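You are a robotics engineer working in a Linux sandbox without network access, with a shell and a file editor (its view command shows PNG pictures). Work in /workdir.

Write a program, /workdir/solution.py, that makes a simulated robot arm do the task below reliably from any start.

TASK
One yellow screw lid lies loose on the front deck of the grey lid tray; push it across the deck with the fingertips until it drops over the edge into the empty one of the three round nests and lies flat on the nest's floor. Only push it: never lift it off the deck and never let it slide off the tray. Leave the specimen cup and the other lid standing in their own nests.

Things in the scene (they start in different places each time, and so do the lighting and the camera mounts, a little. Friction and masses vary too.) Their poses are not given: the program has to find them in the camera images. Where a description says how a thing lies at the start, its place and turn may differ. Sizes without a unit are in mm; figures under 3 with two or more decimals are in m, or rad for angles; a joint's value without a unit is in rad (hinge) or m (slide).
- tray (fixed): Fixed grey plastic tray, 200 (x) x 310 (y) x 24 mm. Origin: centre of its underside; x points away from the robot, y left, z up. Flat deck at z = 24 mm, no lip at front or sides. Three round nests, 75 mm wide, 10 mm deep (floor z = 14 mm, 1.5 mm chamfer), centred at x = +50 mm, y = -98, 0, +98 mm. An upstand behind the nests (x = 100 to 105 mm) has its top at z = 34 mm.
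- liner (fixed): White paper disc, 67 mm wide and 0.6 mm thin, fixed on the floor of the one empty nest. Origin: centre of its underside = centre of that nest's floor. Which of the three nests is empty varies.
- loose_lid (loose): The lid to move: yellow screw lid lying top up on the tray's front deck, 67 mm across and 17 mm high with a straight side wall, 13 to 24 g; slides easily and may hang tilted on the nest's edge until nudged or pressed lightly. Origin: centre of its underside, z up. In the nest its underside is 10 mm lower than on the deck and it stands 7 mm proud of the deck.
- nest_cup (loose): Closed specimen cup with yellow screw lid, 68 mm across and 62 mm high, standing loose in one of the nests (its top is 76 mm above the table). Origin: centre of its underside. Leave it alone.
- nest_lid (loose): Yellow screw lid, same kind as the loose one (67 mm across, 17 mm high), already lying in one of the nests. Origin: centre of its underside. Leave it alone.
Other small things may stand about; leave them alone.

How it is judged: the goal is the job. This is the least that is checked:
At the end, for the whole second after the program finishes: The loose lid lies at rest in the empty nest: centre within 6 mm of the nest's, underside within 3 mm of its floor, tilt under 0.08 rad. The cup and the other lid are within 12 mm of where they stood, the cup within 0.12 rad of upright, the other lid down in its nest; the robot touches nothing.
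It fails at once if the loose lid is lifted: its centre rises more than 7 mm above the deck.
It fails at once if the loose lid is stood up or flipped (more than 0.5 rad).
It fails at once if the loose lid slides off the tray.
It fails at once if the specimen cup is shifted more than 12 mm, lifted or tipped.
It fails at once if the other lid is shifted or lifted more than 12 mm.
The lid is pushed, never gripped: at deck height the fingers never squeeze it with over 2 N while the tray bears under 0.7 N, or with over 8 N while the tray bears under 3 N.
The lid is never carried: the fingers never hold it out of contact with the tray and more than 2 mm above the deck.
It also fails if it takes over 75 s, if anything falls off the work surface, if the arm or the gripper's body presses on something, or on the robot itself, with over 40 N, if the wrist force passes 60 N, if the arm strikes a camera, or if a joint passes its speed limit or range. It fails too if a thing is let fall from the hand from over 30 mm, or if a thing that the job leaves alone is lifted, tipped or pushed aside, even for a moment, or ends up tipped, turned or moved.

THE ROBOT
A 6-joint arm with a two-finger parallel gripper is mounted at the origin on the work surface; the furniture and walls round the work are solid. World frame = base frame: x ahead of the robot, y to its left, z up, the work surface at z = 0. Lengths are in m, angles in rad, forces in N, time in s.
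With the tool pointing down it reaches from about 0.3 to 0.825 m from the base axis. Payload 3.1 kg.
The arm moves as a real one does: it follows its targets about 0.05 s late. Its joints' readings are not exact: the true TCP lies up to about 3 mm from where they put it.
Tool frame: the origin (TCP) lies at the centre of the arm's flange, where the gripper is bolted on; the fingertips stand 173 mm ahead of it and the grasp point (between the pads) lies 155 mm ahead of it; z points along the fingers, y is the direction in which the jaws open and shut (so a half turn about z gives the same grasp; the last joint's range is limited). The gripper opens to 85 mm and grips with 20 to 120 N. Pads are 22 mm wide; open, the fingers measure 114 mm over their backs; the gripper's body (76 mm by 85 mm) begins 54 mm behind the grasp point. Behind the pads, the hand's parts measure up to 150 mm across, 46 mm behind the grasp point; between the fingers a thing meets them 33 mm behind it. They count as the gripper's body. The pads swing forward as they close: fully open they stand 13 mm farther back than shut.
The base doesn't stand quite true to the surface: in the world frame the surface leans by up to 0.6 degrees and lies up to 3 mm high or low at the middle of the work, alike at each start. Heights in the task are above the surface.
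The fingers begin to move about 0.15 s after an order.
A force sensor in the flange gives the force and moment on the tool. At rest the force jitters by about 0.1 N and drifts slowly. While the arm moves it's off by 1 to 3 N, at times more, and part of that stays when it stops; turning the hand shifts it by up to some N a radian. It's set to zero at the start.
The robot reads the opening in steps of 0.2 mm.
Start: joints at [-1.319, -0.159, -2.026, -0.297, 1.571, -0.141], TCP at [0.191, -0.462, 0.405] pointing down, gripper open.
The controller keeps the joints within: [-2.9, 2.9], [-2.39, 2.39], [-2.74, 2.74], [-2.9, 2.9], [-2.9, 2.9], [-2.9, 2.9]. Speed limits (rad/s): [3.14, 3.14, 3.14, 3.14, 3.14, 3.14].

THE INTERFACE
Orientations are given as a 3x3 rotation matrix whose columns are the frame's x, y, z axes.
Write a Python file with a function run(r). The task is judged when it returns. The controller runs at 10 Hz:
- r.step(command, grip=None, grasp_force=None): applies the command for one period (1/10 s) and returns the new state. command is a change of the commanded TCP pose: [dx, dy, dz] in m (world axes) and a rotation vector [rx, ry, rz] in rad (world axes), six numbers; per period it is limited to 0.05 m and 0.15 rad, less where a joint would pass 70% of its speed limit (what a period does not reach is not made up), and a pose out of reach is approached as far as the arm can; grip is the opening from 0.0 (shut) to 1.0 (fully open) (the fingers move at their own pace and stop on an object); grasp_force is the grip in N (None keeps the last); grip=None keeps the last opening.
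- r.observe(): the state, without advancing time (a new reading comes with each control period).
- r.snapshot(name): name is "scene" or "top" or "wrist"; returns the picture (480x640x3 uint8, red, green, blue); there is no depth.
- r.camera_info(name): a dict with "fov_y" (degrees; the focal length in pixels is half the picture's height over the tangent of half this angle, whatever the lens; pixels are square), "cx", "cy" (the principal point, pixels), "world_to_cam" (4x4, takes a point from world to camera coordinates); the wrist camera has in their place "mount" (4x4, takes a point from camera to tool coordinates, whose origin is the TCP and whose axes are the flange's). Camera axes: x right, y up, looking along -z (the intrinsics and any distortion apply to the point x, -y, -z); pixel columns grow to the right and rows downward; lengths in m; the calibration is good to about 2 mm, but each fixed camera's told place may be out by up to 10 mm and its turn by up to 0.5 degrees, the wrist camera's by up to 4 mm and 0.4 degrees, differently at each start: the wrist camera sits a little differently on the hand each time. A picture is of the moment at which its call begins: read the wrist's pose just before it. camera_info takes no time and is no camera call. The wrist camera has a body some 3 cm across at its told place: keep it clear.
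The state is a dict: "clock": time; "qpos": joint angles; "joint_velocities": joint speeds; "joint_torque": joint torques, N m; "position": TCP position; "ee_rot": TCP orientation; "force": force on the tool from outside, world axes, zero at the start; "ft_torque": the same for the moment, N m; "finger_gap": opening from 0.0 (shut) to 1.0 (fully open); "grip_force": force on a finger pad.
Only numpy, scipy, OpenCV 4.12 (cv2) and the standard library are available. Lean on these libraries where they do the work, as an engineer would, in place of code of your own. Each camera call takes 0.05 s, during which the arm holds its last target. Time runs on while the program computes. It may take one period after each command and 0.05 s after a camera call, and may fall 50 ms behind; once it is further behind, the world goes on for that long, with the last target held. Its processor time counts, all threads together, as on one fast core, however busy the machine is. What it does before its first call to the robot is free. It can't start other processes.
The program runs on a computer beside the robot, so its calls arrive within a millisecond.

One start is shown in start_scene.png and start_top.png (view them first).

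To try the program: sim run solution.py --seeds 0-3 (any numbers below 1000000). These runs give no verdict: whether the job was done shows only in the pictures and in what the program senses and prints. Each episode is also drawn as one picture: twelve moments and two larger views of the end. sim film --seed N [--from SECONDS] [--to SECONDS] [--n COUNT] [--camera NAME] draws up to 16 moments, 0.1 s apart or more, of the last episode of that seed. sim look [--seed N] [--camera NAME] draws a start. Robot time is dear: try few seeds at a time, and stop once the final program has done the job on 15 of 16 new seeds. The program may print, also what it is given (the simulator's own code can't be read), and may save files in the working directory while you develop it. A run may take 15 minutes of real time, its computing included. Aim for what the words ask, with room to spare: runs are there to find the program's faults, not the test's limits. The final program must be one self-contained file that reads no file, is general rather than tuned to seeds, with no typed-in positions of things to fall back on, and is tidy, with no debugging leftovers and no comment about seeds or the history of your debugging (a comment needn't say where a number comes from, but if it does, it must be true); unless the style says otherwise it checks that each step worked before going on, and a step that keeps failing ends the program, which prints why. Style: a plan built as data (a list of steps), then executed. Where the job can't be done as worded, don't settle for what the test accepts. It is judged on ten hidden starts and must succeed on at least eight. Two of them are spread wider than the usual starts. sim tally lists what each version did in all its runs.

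View /workdir/start_scene.png

View /workdir/start_top.png

```bash
cd /workdir; ls -la; sim --help; sim run --help; sim look --help; sim film --help; nproc; python3 -c "import cv2,scipy,numpy;print(cv2.__version__,scipy.__version__,numpy.__version__)"
```

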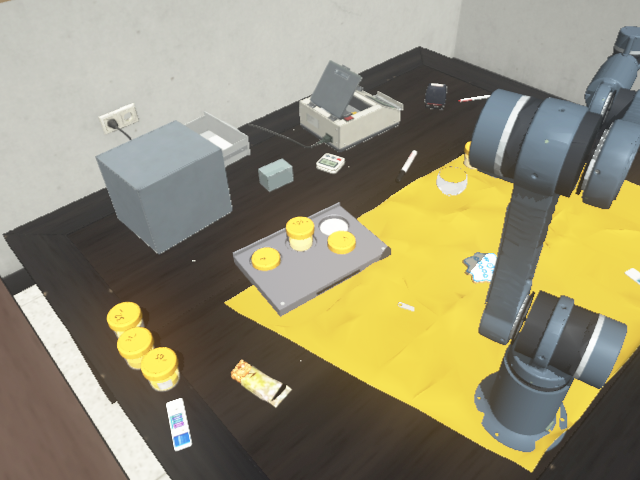

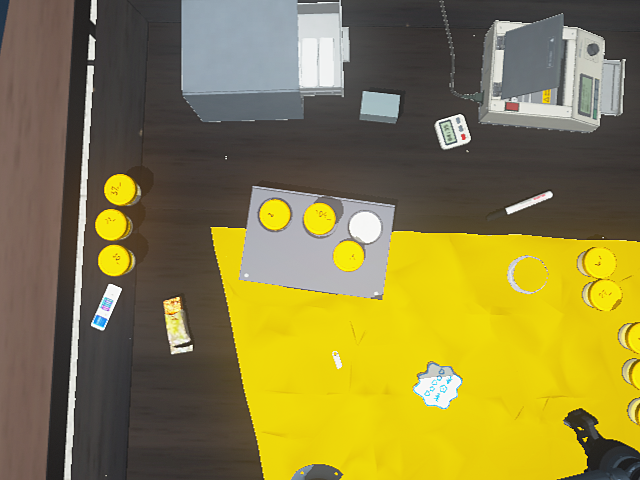

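```text
total 676
drwxr-xr-x  3 agent agent   4096 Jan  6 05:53 .
drwxr-xr-x 23 root  root    4096 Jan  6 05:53 ..
drwxr-xr-x  2 agent agent   4096 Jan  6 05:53 pics
-rw-r--r--  1 agent agent 338167 Jan  1  1970 start_scene.png
-rw-r--r--  1 agent agent 337252 Jan  1  1970 start_top.png
usage: sim [-h] {run,look,film,tally} ...

positional arguments:
  {run,look,film,tally}

options:
  -h, --help            show this help message and exit
usage: sim run [-h] [--seeds SEEDS] [--film] program

positional arguments:
  program

options:
  -h, --help     show this help message and exit
  --seeds SEEDS
  --film
usage: sim look [-h] [--seed SEED] [--camera CAMERA]

options:
  -h, --help       show this help message and exit
  --seed SEED
  --camera CAMERA
usage: sim film [-h] [--seed SEED] [--from START] [--to STOP] [--n N]
                [--camera CAMERA]

options:
  -h, --help       show this help message and exit
  --seed SEED
  --from START
  --to STOP
  --n N
  --camera CAMERA
4
4.12.0 1.16.1 2.3.5
```

```bash
cd /workdir; for s in 1 2 3 4 5 6 7 8; do sim look --seed $s --camera top; done; sim look --seed 1 --camera wrist; sim look --seed 1;  ls pics
```

```text
picture: /workdir/pics/look_1.png
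picture: /workdir/pics/look_2.png
picture: /workdir/pics/look_3.png
picture: /workdir/pics/look_4.png
picture: /workdir/pics/look_5.png
picture: /workdir/pics/look_6.png
picture: /workdir/pics/look_7.png
picture: /workdir/pics/look_8.png
picture: /workdir/pics/look_9.png
picture: /workdir/pics/look_10.png
look_1.png
look_10.png
look_2.png
look_3.png
look_4.png
look_5.png
look_6.png
look_7.png
look_8.png
look_9.png
```

```bash
cd /workdir; python3 -c "
import cv2,numpy as np
I=[cv2.imread(f'pics/look_{i}.png') for i in range(1,11)]
print([i.shape for i in I])
cv2.imwrite('m.png',np.vstack([np.hstack(I[i:i+3]) for i in (0,3,6)]))"
```

View /workdir/m.png

```text
[(480, 640, 3), (480, 640, 3), (480, 640, 3), (480, 640, 3), (480, 640, 3), (480, 640, 3), (480, 640, 3), (480, 640, 3), (480, 640, 3), (480, 640, 3)]
```

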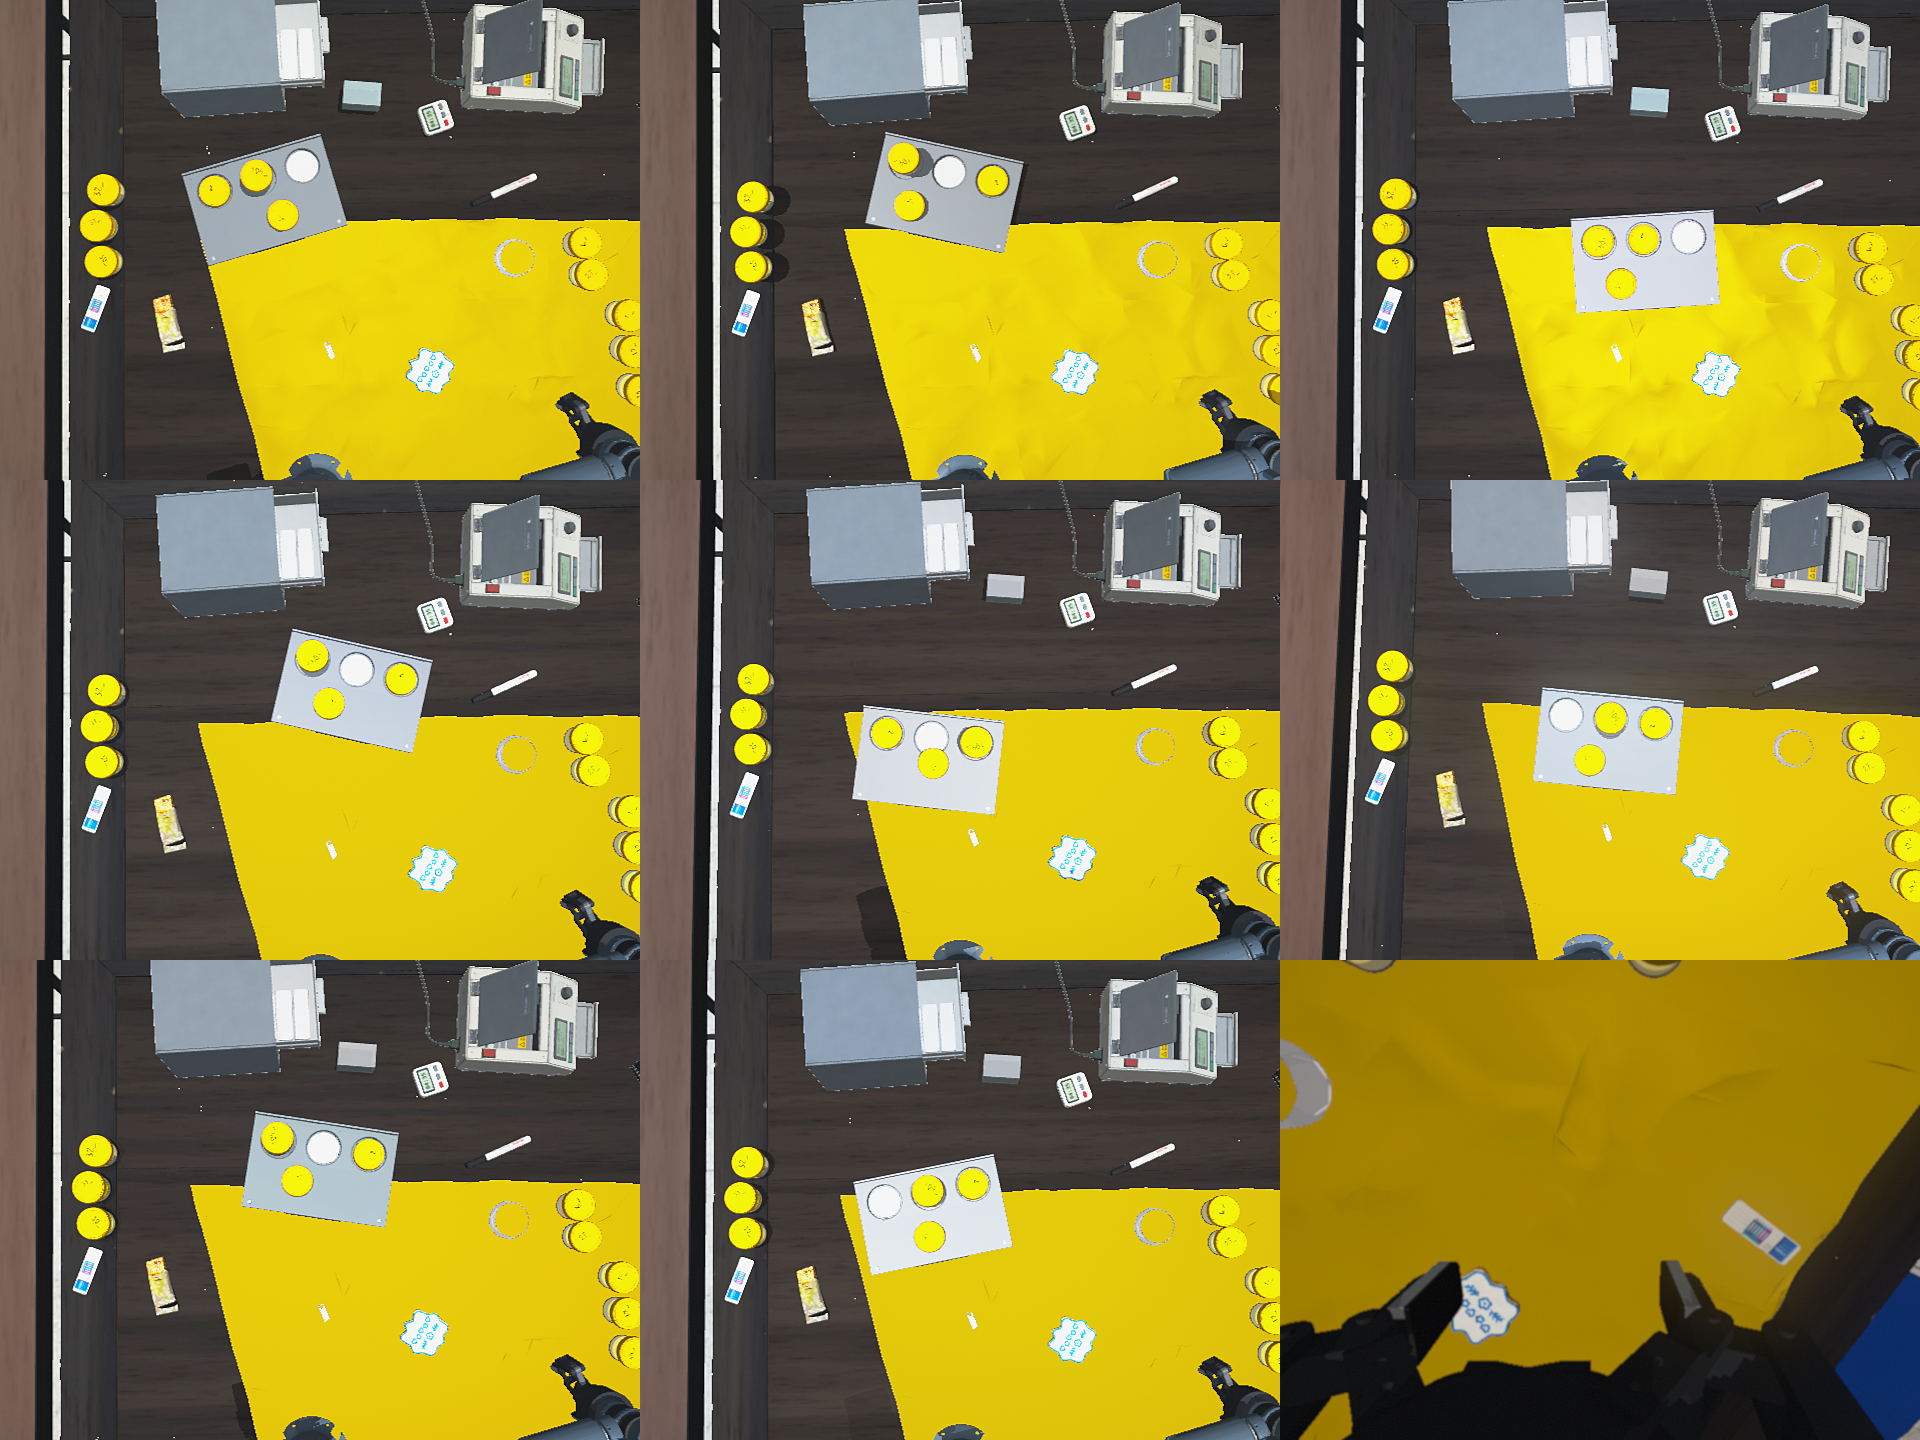

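```bash
cd /workdir; mkdir -p d; cat > probe.py <<'E'
import numpy as np, cv2, pickle
def run(r):
    np.set_printoptions(precision=4,suppress=True)
    for n in ("scene","top","wrist"): print(n,r.camera_info(n))
    print(r.observe())
    print([a for a in dir(r) if not a.startswith('_')])
E
sim run probe.py --seeds 3
```

```text
seed 3: ran (1.3 s)
  peaks (forces smoothed over 0.04 s; joint_speed as a share of its limit): {'wrist_N': 1.17, 'joint_speed': 0.01}
  printed:
    scene {'fov_y': 48.06465338753927, 'cx': 323.7801704611659, 'cy': 233.73023676759846, 'world_to_cam': array([[-0.6471, -0.7619,  0.0272,  0.3576],
           [ 0.5293, -0.4233,  0.7353, -0.3383],
           [-0.5487,  0.4902,  0.6772, -0.9868],
           [ 0.    ,  0.    ,  0.    ,  1.    ]])}
    top {'fov_y': 42.17483541633025, 'cx': 324.11481558378114, 'cy': 236.62328487210848, 'world_to_cam': array([[-0.0123, -0.9999,  0.0037, -0.0114],
           [ 0.9989, -0.0122,  0.0446, -0.5542],
           [-0.0445,  0.0042,  0.999 , -1.3563],
           [ 0.    ,  0.    ,  0.    ,  1.    ]])}
    wrist {'fov_y': 71.92809145589757, 'cx': 323.6604557328634, 'cy': 243.8604386753357, 'mount': array([[-0.0024,  0.9622,  0.2724,  0.069 ],
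           [ 1.    ,  0.0022,  0.001 ,  0.0165],
           [ 0.0003,  0.2724, -0.9622,  0.0308],
           [ 0.    ,  0.    ,  0.    ,  1.    ]])}
    {'clock': 0.0, 'qpos': array([-1.3233, -0.1533, -2.0328, -0.2893,  1.5713, -0.141 ]), 'joint_velocities': array([-0.0009,  0.0262, -0.0246,  0.0169,  0.0009, -0.0003]), 'joint_torque': array([  0.1556, -14.0596,  18.1819,  -4.4312,   0.0267,  -0.0052]), 'position': array([ 0.1893, -0.4621,  0.3969]), 'ee_rot': array([[ 0.3787, -0.9255, -0.0043],
           [-0.9253, -0.3787,  0.019 ],
           [-0.0192, -0.0033, -0.9998]]), 'force': array([0., 0., 0.]), 'ft_torque': array([-0.005 ,  0.0008,  0.0038]), 'grip_force': 0.0, 'finger_gap': 0.9990632318501169}
    ['PlanningError', 'camera_info', 'observe', 'snapshot', 'step']
1 run
```

```bash
cd /workdir; cat > common.py <<'E'
import numpy as np, cv2, pickle
from scipy.spatial.transform import Rotation as Rot
class View:
    def __init__(s,img,info,state=None):
        s.img=img
        f=img.shape[0]/2/np.tan(np.radians(info['fov_y'])/2)
        s.K=np.array([[f,0,info['cx']],[0,f,info['cy']],[0,0,1]])
        if 'mount' in info:
            T=np.eye(4);T[:3,:3]=state['ee_rot'];T[:3,3]=state['position'];T=T@np.array(info['mount'])
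        else: T=np.linalg.inv(info['world_to_cam'])
        s.R=T[:3,:3]@np.diag([1,-1,-1]);s.c=T[:3,3]
    def proj(s,P):
        q=(P-s.c)@s.R@s.K.T
        return q[...,:2]/q[...,2:]
    def plan(s,z,c,half,res):
        xs=c[0]+np.arange(-half[0],half[0],res);ys=c[1]+np.arange(-half[1],half[1],res)
        X,Y=np.meshgrid(xs,ys)
        uv=s.proj(np.dstack([X,Y,np.full_like(X,z)])).astype(np.float32)
        return cv2.remap(s.img,uv,None,cv2.INTER_LINEAR),np.dstack([X,Y])
def rot2(a): return np.array([[np.cos(a),-np.sin(a)],[np.sin(a),np.cos(a)]])
def find_tray(v):
    res=.004
    im,xy=v.plan(.024,(.55,0),(.45,.55),res)
    hsv=cv2.cvtColor(im,cv2.COLOR_RGB2HSV)
    grey=((hsv[...,1]<70)&(hsv[...,2]>95)).astype(np.float32)
    g=np.arange(-55,56)*res
    P=np.dstack(np.meshgrid(g,g));best=(-9,)
    for a in np.radians(np.arange(-60,61,2)):
        L=P@rot2(a);x,y=L[...,0],L[...,1]
        out=np.maximum(np.abs(x-.0025)-.1025,np.abs(y)-.155)
        nest=np.min([np.hypot(x-.05,y-k) for k in(-.098,0,.098)],0)<.04
        ins=(out<0)&~nest;ring=(out>0)&(out<.02)
        T=(ins/ins.sum()-ring/ring.sum()).astype(np.float32)
        _,m,_,l=cv2.minMaxLoc(cv2.matchTemplate(grey,T,cv2.TM_CCORR))
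        if m>best[0]:best=(m,xy[l[1]+55,l[0]+55],a)
    return best
def down(yaw):
    c,s=np.cos(yaw),np.sin(yaw)
    return np.array([[c,s,0],[s,-c,0],[0,0,-1]])
E
cat common.py > probe.py; cat >> probe.py <<'E'
def run(r):
    import time
    np.set_printoptions(precision=4,suppress=True,linewidth=150)
    D=[]
    def snap(n):
        st=r.observe();img=r.snapshot(n);D.append((n,img,r.camera_info(n),st));return View(img,r.camera_info(n),st)
    for i in range(3): st=r.step(np.zeros(6))
    cmd=[np.array(st['position']),np.array(st['ee_rot'])]
    print(st['position'])
    def move(p,R,v=.25,w=1.,grip=None):
        dp=p-cmd[0];dr=Rot.from_matrix(R@cmd[1].T).as_rotvec()
        n=int(np.ceil(15*max(np.linalg.norm(dp)/v,np.linalg.norm(dr)/w,.2)))
        t=np.linspace(0,1,n+1);s=np.diff(t*t*(3-2*t))
        for k in s:r.step(np.r_[dp*k,dr*k],grip=grip)
        cmd[:]=p,R
        for i in range(5):
            st=r.step(np.zeros(6))
            if i in(0,2,4):print(' ',i,round(st['clock'],2),(st['position']-p)*1e3,Rot.from_matrix(st['ee_rot']@R.T).as_rotvec(),st['force'],st['finger_gap'])
    v=snap('top');snap('scene');m,c,a=find_tray(v);print(m,c,a)
    W=lambda x,y,z:np.r_[c+rot2(a)@[x,y],z]
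    move(W(-.05,0,.36),down(a),grip=.35);snap('wrist')
    move(W(-.05,0,.29),down(a));snap('wrist')
    move(W(0,0,.29),down(a+1.57));snap('wrist')
    move(W(0,0,.29),down(a-1.57));snap('wrist')
    move(W(-.02,.098,.27),down(a));snap('wrist')
    move(W(-.02,-.098,.27),down(a));snap('wrist')
    move(W(-.075,-.12,.21),down(a),v=.1);snap('wrist');snap('scene')
    f0=r.observe()['force']
    for i in range(50):
        st=r.step([0,0,-.0005,0,0,0]);print(st['position'][2].round(5),st['force']-f0)
        if st['force'][2]-f0[2]>5:break
    for i in range(3):
        st=r.step([0,0,0,0,0,0]);print('h',st['position'][2].round(5),st['force']-f0)
    snap('wrist')
    for i in range(5):
        st=r.step([0,0,.001,0,0,0]);print('u',st['position'][2].round(5),st['force']-f0)
    pickle.dump(D,open('d/p%d.pkl'%int(abs(c[0]*1000)),'wb'))
E
sim run probe.py --seeds 5; ls d pics
```

```text
seed 5: ran (26.83 s, 0.08 s of it while the program computed)
  peaks (forces smoothed over 0.04 s; joint_speed as a share of its limit): {'wrist_N': 12.13, 'joint_speed': 0.31}
  printed:
    [ 0.1891 -0.4621  0.3967]
    0.9134006500244141 [0.468 0.062] -0.13962634015954636
      0 4.08 [2.0882 0.5082 7.7163] [-0.0046 -0.0184  0.0055] [-1.7919 -2.5919 -0.3562] 0.34903981264636996
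      2 4.28 [2.1675 0.5014 7.9513] [-0.0053 -0.0189  0.0054] [-1.8854 -2.2702 -0.291 ] 0.34903981264636996
      4 4.48 [2.1942 0.4817 8.0193] [-0.0057 -0.019   0.0053] [-2.0361 -2.3036 -0.3533] 0.34903981264636996
      0 5.13 [ 3.8735  0.0135 10.101 ] [-0.0057 -0.0225  0.0042] [-1.9225 -2.2744 -0.7923] 0.34903981264636996
      2 5.33 [3.1137 0.0741 8.9221] [-0.0056 -0.0209  0.0043] [-1.5273 -2.1178 -0.7695] 0.34903981264636996
      4 5.53 [2.662  0.0092 8.0707] [-0.0062 -0.0192  0.0042] [-1.2952 -2.6035 -0.8054] 0.34903981264636996
      0 8.08 [1.4449 0.9012 7.3875] [ 0.0176 -0.006   0.0056] [ 0.3007 -5.5411 -0.3953] 0.34903981264636996
      2 8.28 [2.0039 0.3583 7.7829] [ 0.0184 -0.0061  0.0047] [-0.1116 -5.2359 -0.5017] 0.34903981264636996
      4 8.48 [2.1982 0.1928 7.9239] [ 0.0187 -0.006   0.0045] [ 0.067  -5.3123 -0.4532] 0.34903981264636996
      0 13.43 [ 2.4336 -0.0105  7.8482] [-0.0184  0.0062  0.0041] [ 1.5437 -0.3467 -0.6374] 0.34903981264636996
      2 13.63 [2.3634 0.2077 8.0768] [-0.0187  0.0058  0.0046] [ 1.3809 -0.4104 -1.0835] 0.34903981264636996
      4 13.83 [2.3542 0.2492 8.1426] [-0.0189  0.0057  0.0047] [ 1.5675 -0.2324 -0.7903] 0.34903981264636996
      0 16.38 [2.0214 0.1177 8.5529] [-0.0072 -0.0193  0.0042] [-1.6714 -2.528  -0.4204] 0.34903981264636996
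      2 16.58 [2.188  0.1997 8.1036] [-0.0065 -0.0188  0.0045] [-1.2709 -2.4922 -0.6342] 0.34903981264636996
      4 16.78 [2.2419 0.2272 7.9894] [-0.0062 -0.0188  0.0047] [-1.5127 -2.4725 -0.313 ] 0.34903981264636996
      0 18.13 [ 2.7184 -1.6382  8.7906] [-0.0098 -0.021   0.0012] [-2.0408 -2.0595 -0.424 ] 0.34903981264636996
      2 18.33 [ 2.3697 -1.3339  8.3529] [-0.0076 -0.0198  0.0016] [-2.1728 -1.9004 -0.2776] 0.34903981264636996
      4 18.53 [ 2.2814 -0.6989  8.1603] [-0.0067 -0.0193  0.0028] [-1.6463 -2.4491 -0.5974] 0.34903981264636996
      0 19.98 [2.2519 0.1907 8.045 ] [-0.0058 -0.0192  0.0046] [-1.8998 -2.3484 -0.3907] 0.34903981264636996
      2 20.18 [2.263  0.186  8.0777] [-0.0057 -0.0194  0.0046] [-1.8683 -2.2507 -0.541 ] 0.34903981264636996
      4 20.38 [2.2691 0.194  8.0921] [-0.0058 -0.0194  0.0046] [-1.723  -2.3042 -0.4683] 0.34903981264636996
    0.21761 [-0.2042 -0.1371 -0.2644]
    0.2173 [-0.274  -0.3216 -0.1262]
    0.21693 [-0.1063 -0.717   0.0874]
    0.21612 [-0.2362 -0.9175  0.1144]
    0.21565 [-0.0992 -0.4288  0.3786]
    0.21516 [-0.1392 -0.3428  0.3172]
    0.21468 [ 0.0563 -0.6204  0.6342]
    0.21421 [ 0.2848 -0.5071  0.6141]
    0.21369 [ 0.4404 -0.3425  0.7824]
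    0.21321 [ 0.1404 -0.1788  0.3646]
    0.21271 [-0.0724 -0.045   0.3434]
    0.21221 [-0.0091 -0.3032  0.5062]
    0.21171 [-0.0064 -0.0141  0.3797]
    0.21122 [0.0438 0.0816 0.1008]
    0.21071 [ 0.1542 -0.3089 -0.2167]
    0.21019 [ 0.1396 -0.0478 -0.3704]
    0.20971 [0.1625 0.0447 0.0592]
    0.20921 [ 0.0481  0.4534 -0.0133]
    0.2087 [0.0185 0.2348 0.1618]
    0.2082 [-0.2383 -0.0414  0.2825]
    0.20773 [-0.4189 -0.3733  0.1953]
    0.20722 [-0.4376  0.1382  0.1945]
    0.20672 [-0.3521  0.1217  0.2585]
    0.20621 [-0.397   0.1239 -0.1829]
    0.20572 [-0.4284  0.0582 -0.0701]
    0.20521 [ 0.0262 -0.2031 -0.3069]
    0.20472 [-0.4526 -0.1508 -0.1685]
    0.20421 [-0.6552 -0.1066  0.2269]
    0.20371 [-0.4241 -0.2402  0.4035]
    0.20321 [-0.4633 -0.0549  0.2975]
    0.20272 [-0.8108 -0.457   0.0395]
    0.20222 [-0.7755 -0.4817 -0.2439]
    0.20172 [-0.5395 -0.4811 -0.2693]
    0.20122 [-0.3418 -0.35   -0.2741]
    0.2007 [-0.5784 -0.5668 -0.1951]
    0.20021 [-0.6976 -0.8497 -0.1577]
    0.19971 [-0.5038 -0.9044  0.2473]
    0.1992 [-0.4152 -0.4692  0.1153]
    0.19871 [-0.6353 -0.6192 -0.1249]
    0.19821 [-0.6237 -0.3814 -0.0988]
    0.19772 [-0.6434 -0.4151 -0.3091]
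    0.19745 [-3.2906  1.0296  5.1274]
    h 0.19737 [-7.4667  1.7353  9.8297]
    h 0.19738 [-6.9867  1.5331  9.9484]
    h 0.19738 [-7.321   1.6434  9.945 ]
    u 0.19738 [-7.3487  1.6822  9.8352]
    u 0.19762 [ 0.1991 -0.4281 -0.3106]
    u 0.19821 [-0.1001 -0.0094  0.0068]
    u 0.19936 [-0.1313 -0.212  -0.1162]
    u 0.20055 [-0.5068 -0.1298 -0.2961]
seed 5 drawn, picture: /workdir/pics/film_2_5.png
1 run
d:
p468.pkl

pics:
film_2_5.png
look_1.png
look_10.png
look_2.png
look_3.png
look_4.png
look_5.png
look_6.png
look_7.png
look_8.png
look_9.png
```

```bash
cd /workdir; python3 -c "
import cv2,numpy as np,pickle
D=pickle.load(open('d/p468.pkl','rb'))
I=[d[1][...,::-1] for d in D[2:]]
cv2.imwrite('m.png',np.vstack([np.hstack(I[i:i+3]) for i in (0,3,6)]))"
```

View /workdir/m.png

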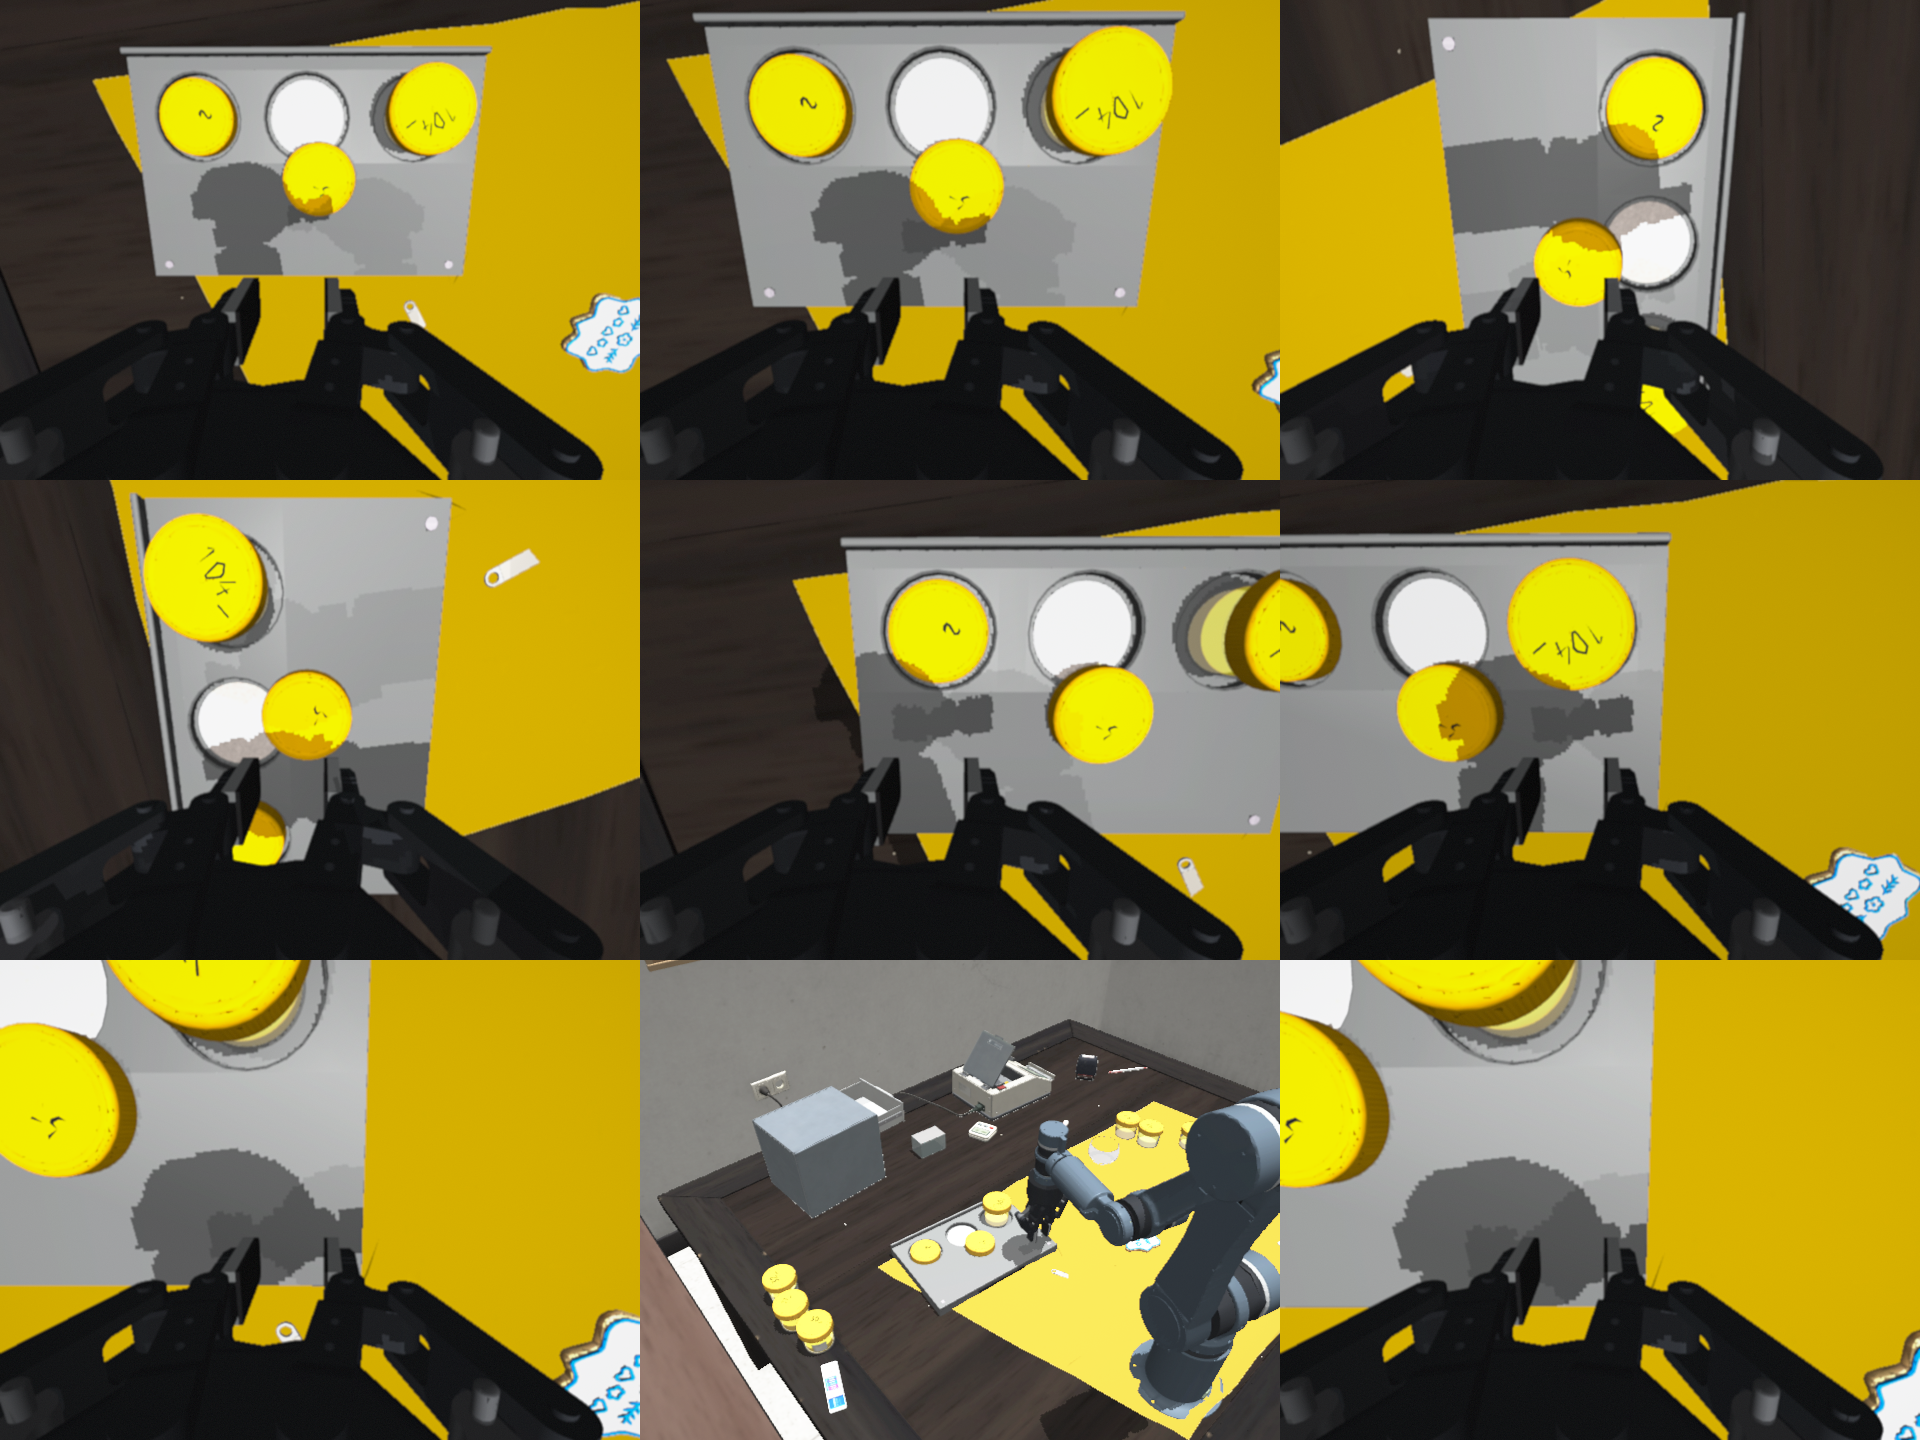

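```bash
cd /workdir; for s in $(seq 100 139); do sim look --seed $s --camera top; done >/dev/null; cat > stats.py <<'E'
from common import *
import glob
D=pickle.load(open('d/p468.pkl','rb'));info=D[0][2]
crops=[]
for i in list(range(1,9))+list(range(11,51)):
    v=View(cv2.imread(f'pics/look_{i}.png')[...,::-1].copy(),info)
    m,c,a=find_tray(v)
    g=np.dstack(np.meshgrid(-np.arange(-.17,.17,.001),-np.arange(-.12,.12,.001)))[...,::-1]
    P=np.dstack([g@rot2(a).T+c,np.full(g.shape[:2],.035)])
    im=cv2.remap(v.img,v.proj(P).astype(np.float32),None,1);crops.append(im[...,::-1])
    h=cv2.cvtColor(im,cv2.COLOR_RGB2HSV);y=((h[...,1]>110)&(h[...,2]>60)&(abs(g[...,0])<.097)&(abs(g[...,1])<.15)).astype(np.uint8)
    y=cv2.morphologyEx(y,cv2.MORPH_CLOSE,np.ones((5,5)))
    d=cv2.distanceTransform(y,cv2.DIST_L2,5)*(g[...,0]<.015);k=np.unravel_index(d.argmax(),d.shape)
    e=np.argmax([im[70,170-int(q)].min() for q in(-98,0,98)])
    print(i,round(m,2),c.round(3),round(np.degrees(a)),'lid',(g[k]*1e3).round(),'empty',(e-1)*98)
cv2.imwrite('m.png',np.vstack([np.hstack(crops[i:i+6]) for i in range(0,48,6)]))
E
python3 stats.py
```

View /workdir/m.png

```text
1 0.75 [0.648 0.114] 16 lid [-47. -30.] empty -98
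2 0.87 [0.66  0.026] -14 lid [-45.  65.] empty 0
3 0.86 [ 0.504 -0.106] 2 lid [-42.  57.] empty -98
4 0.78 [ 0.62  -0.078] -14 lid [-40.  42.] empty 0
5 0.91 [0.468 0.062] -8 lid [ -4. -10.] empty 0
6 0.88 [ 0.508 -0.026] -6 lid [-43.  38.] empty 98
7 0.74 [ 0.624 -0.006] -10 lid [-34.  42.] empty 0
8 0.86 [0.524 0.05 ] 10 lid [-44.  18.] empty 98
11 0.85 [ 0.564 -0.006] -18 lid [ -50. -102.] empty 98
12 0.88 [0.532 0.062] 2 lid [-50.  33.] empty 0
13 0.83 [ 0.588 -0.11 ] -6 lid [-35.  41.] empty 0
14 0.86 [ 0.512 -0.11 ] 12 lid [-32.  33.] empty 0
15 0.82 [0.496 0.142] -14 lid [-59.   1.] empty 0
16 0.87 [0.52  0.138] 2 lid [-41.  -1.] empty 98
17 0.83 [ 0.464 -0.022] -4 lid [-41.  87.] empty 0
18 0.85 [ 0.58  -0.074] 8 lid [-30.  -9.] empty 0
19 0.81 [0.64  0.102] -8 lid [-43.  53.] empty -98
20 0.77 [0.6   0.126] -8 lid [-46. -27.] empty 98
21 0.85 [0.604 0.074] -2 lid [-38.  69.] empty 98
22 0.77 [ 0.628 -0.098] 6 lid [-40. -42.] empty 0
23 0.85 [ 0.596 -0.026] -16 lid [-52.  99.] empty 0
24 0.87 [0.56 0.05] 0 lid [-32. -35.] empty 0
25 0.83 [ 0.568 -0.166] 6 lid [-33. -41.] empty 0
26 0.8 [0.524 0.106] 10 lid [-44. -22.] empty 98
27 0.77 [0.476 0.186] 12 lid [-45.  52.] empty -98
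28 0.88 [ 0.648 -0.026] -8 lid [-55. -53.] empty -98
29 0.9 [0.6   0.006] -12 lid [-42.  18.] empty -98
30 0.86 [ 0.632 -0.05 ] -12 lid [-44. -31.] empty 98
31 0.86 [ 0.58  -0.138] 4 lid [-49.  14.] empty 98
32 0.88 [ 0.588 -0.022] 2 lid [-50. -90.] empty 98
33 0.79 [0.564 0.046] -10 lid [-33. -19.] empty 0
34 0.84 [ 0.592 -0.066] -14 lid [-36. -48.] empty -98
35 0.88 [ 0.544 -0.014] 8 lid [-39.  61.] empty -98
36 0.88 [ 0.492 -0.026] -14 lid [-43. -69.] empty -98
37 0.8 [0.548 0.094] 16 lid [-51. -68.] empty -98
38 0.82 [0.608 0.006] 14 lid [-43.  87.] empty -98
39 0.8 [0.604 0.122] -4 lid [-28. -52.] empty 98
40 0.8 [ 0.54 -0.13] 10 lid [-27.  62.] empty 98
41 0.84 [0.612 0.014] -4 lid [-46.   4.] empty 98
42 0.86 [0.632 0.078] -14 lid [-50. -86.] empty 98
43 0.86 [0.5   0.154] 10 lid [-37. -55.] empty 0
44 0.87 [ 0.536 -0.034] 2 lid [-26. -39.] empty 0
45 0.76 [ 0.576 -0.09 ] 8 lid [-24.  -4.] empty 0
46 0.87 [0.616 0.002] 14 lid [-35.  36.] empty 0
47 0.88 [ 0.492 -0.014] -8 lid [-40.  40.] empty 98
48 0.81 [ 0.592 -0.026] 4 lid [-39. -42.] empty -98
49 0.86 [0.456 0.074] 14 lid [-41.  36.] empty -98
50 0.87 [0.5   0.126] -18 lid [-39.  43.] empty 0
```

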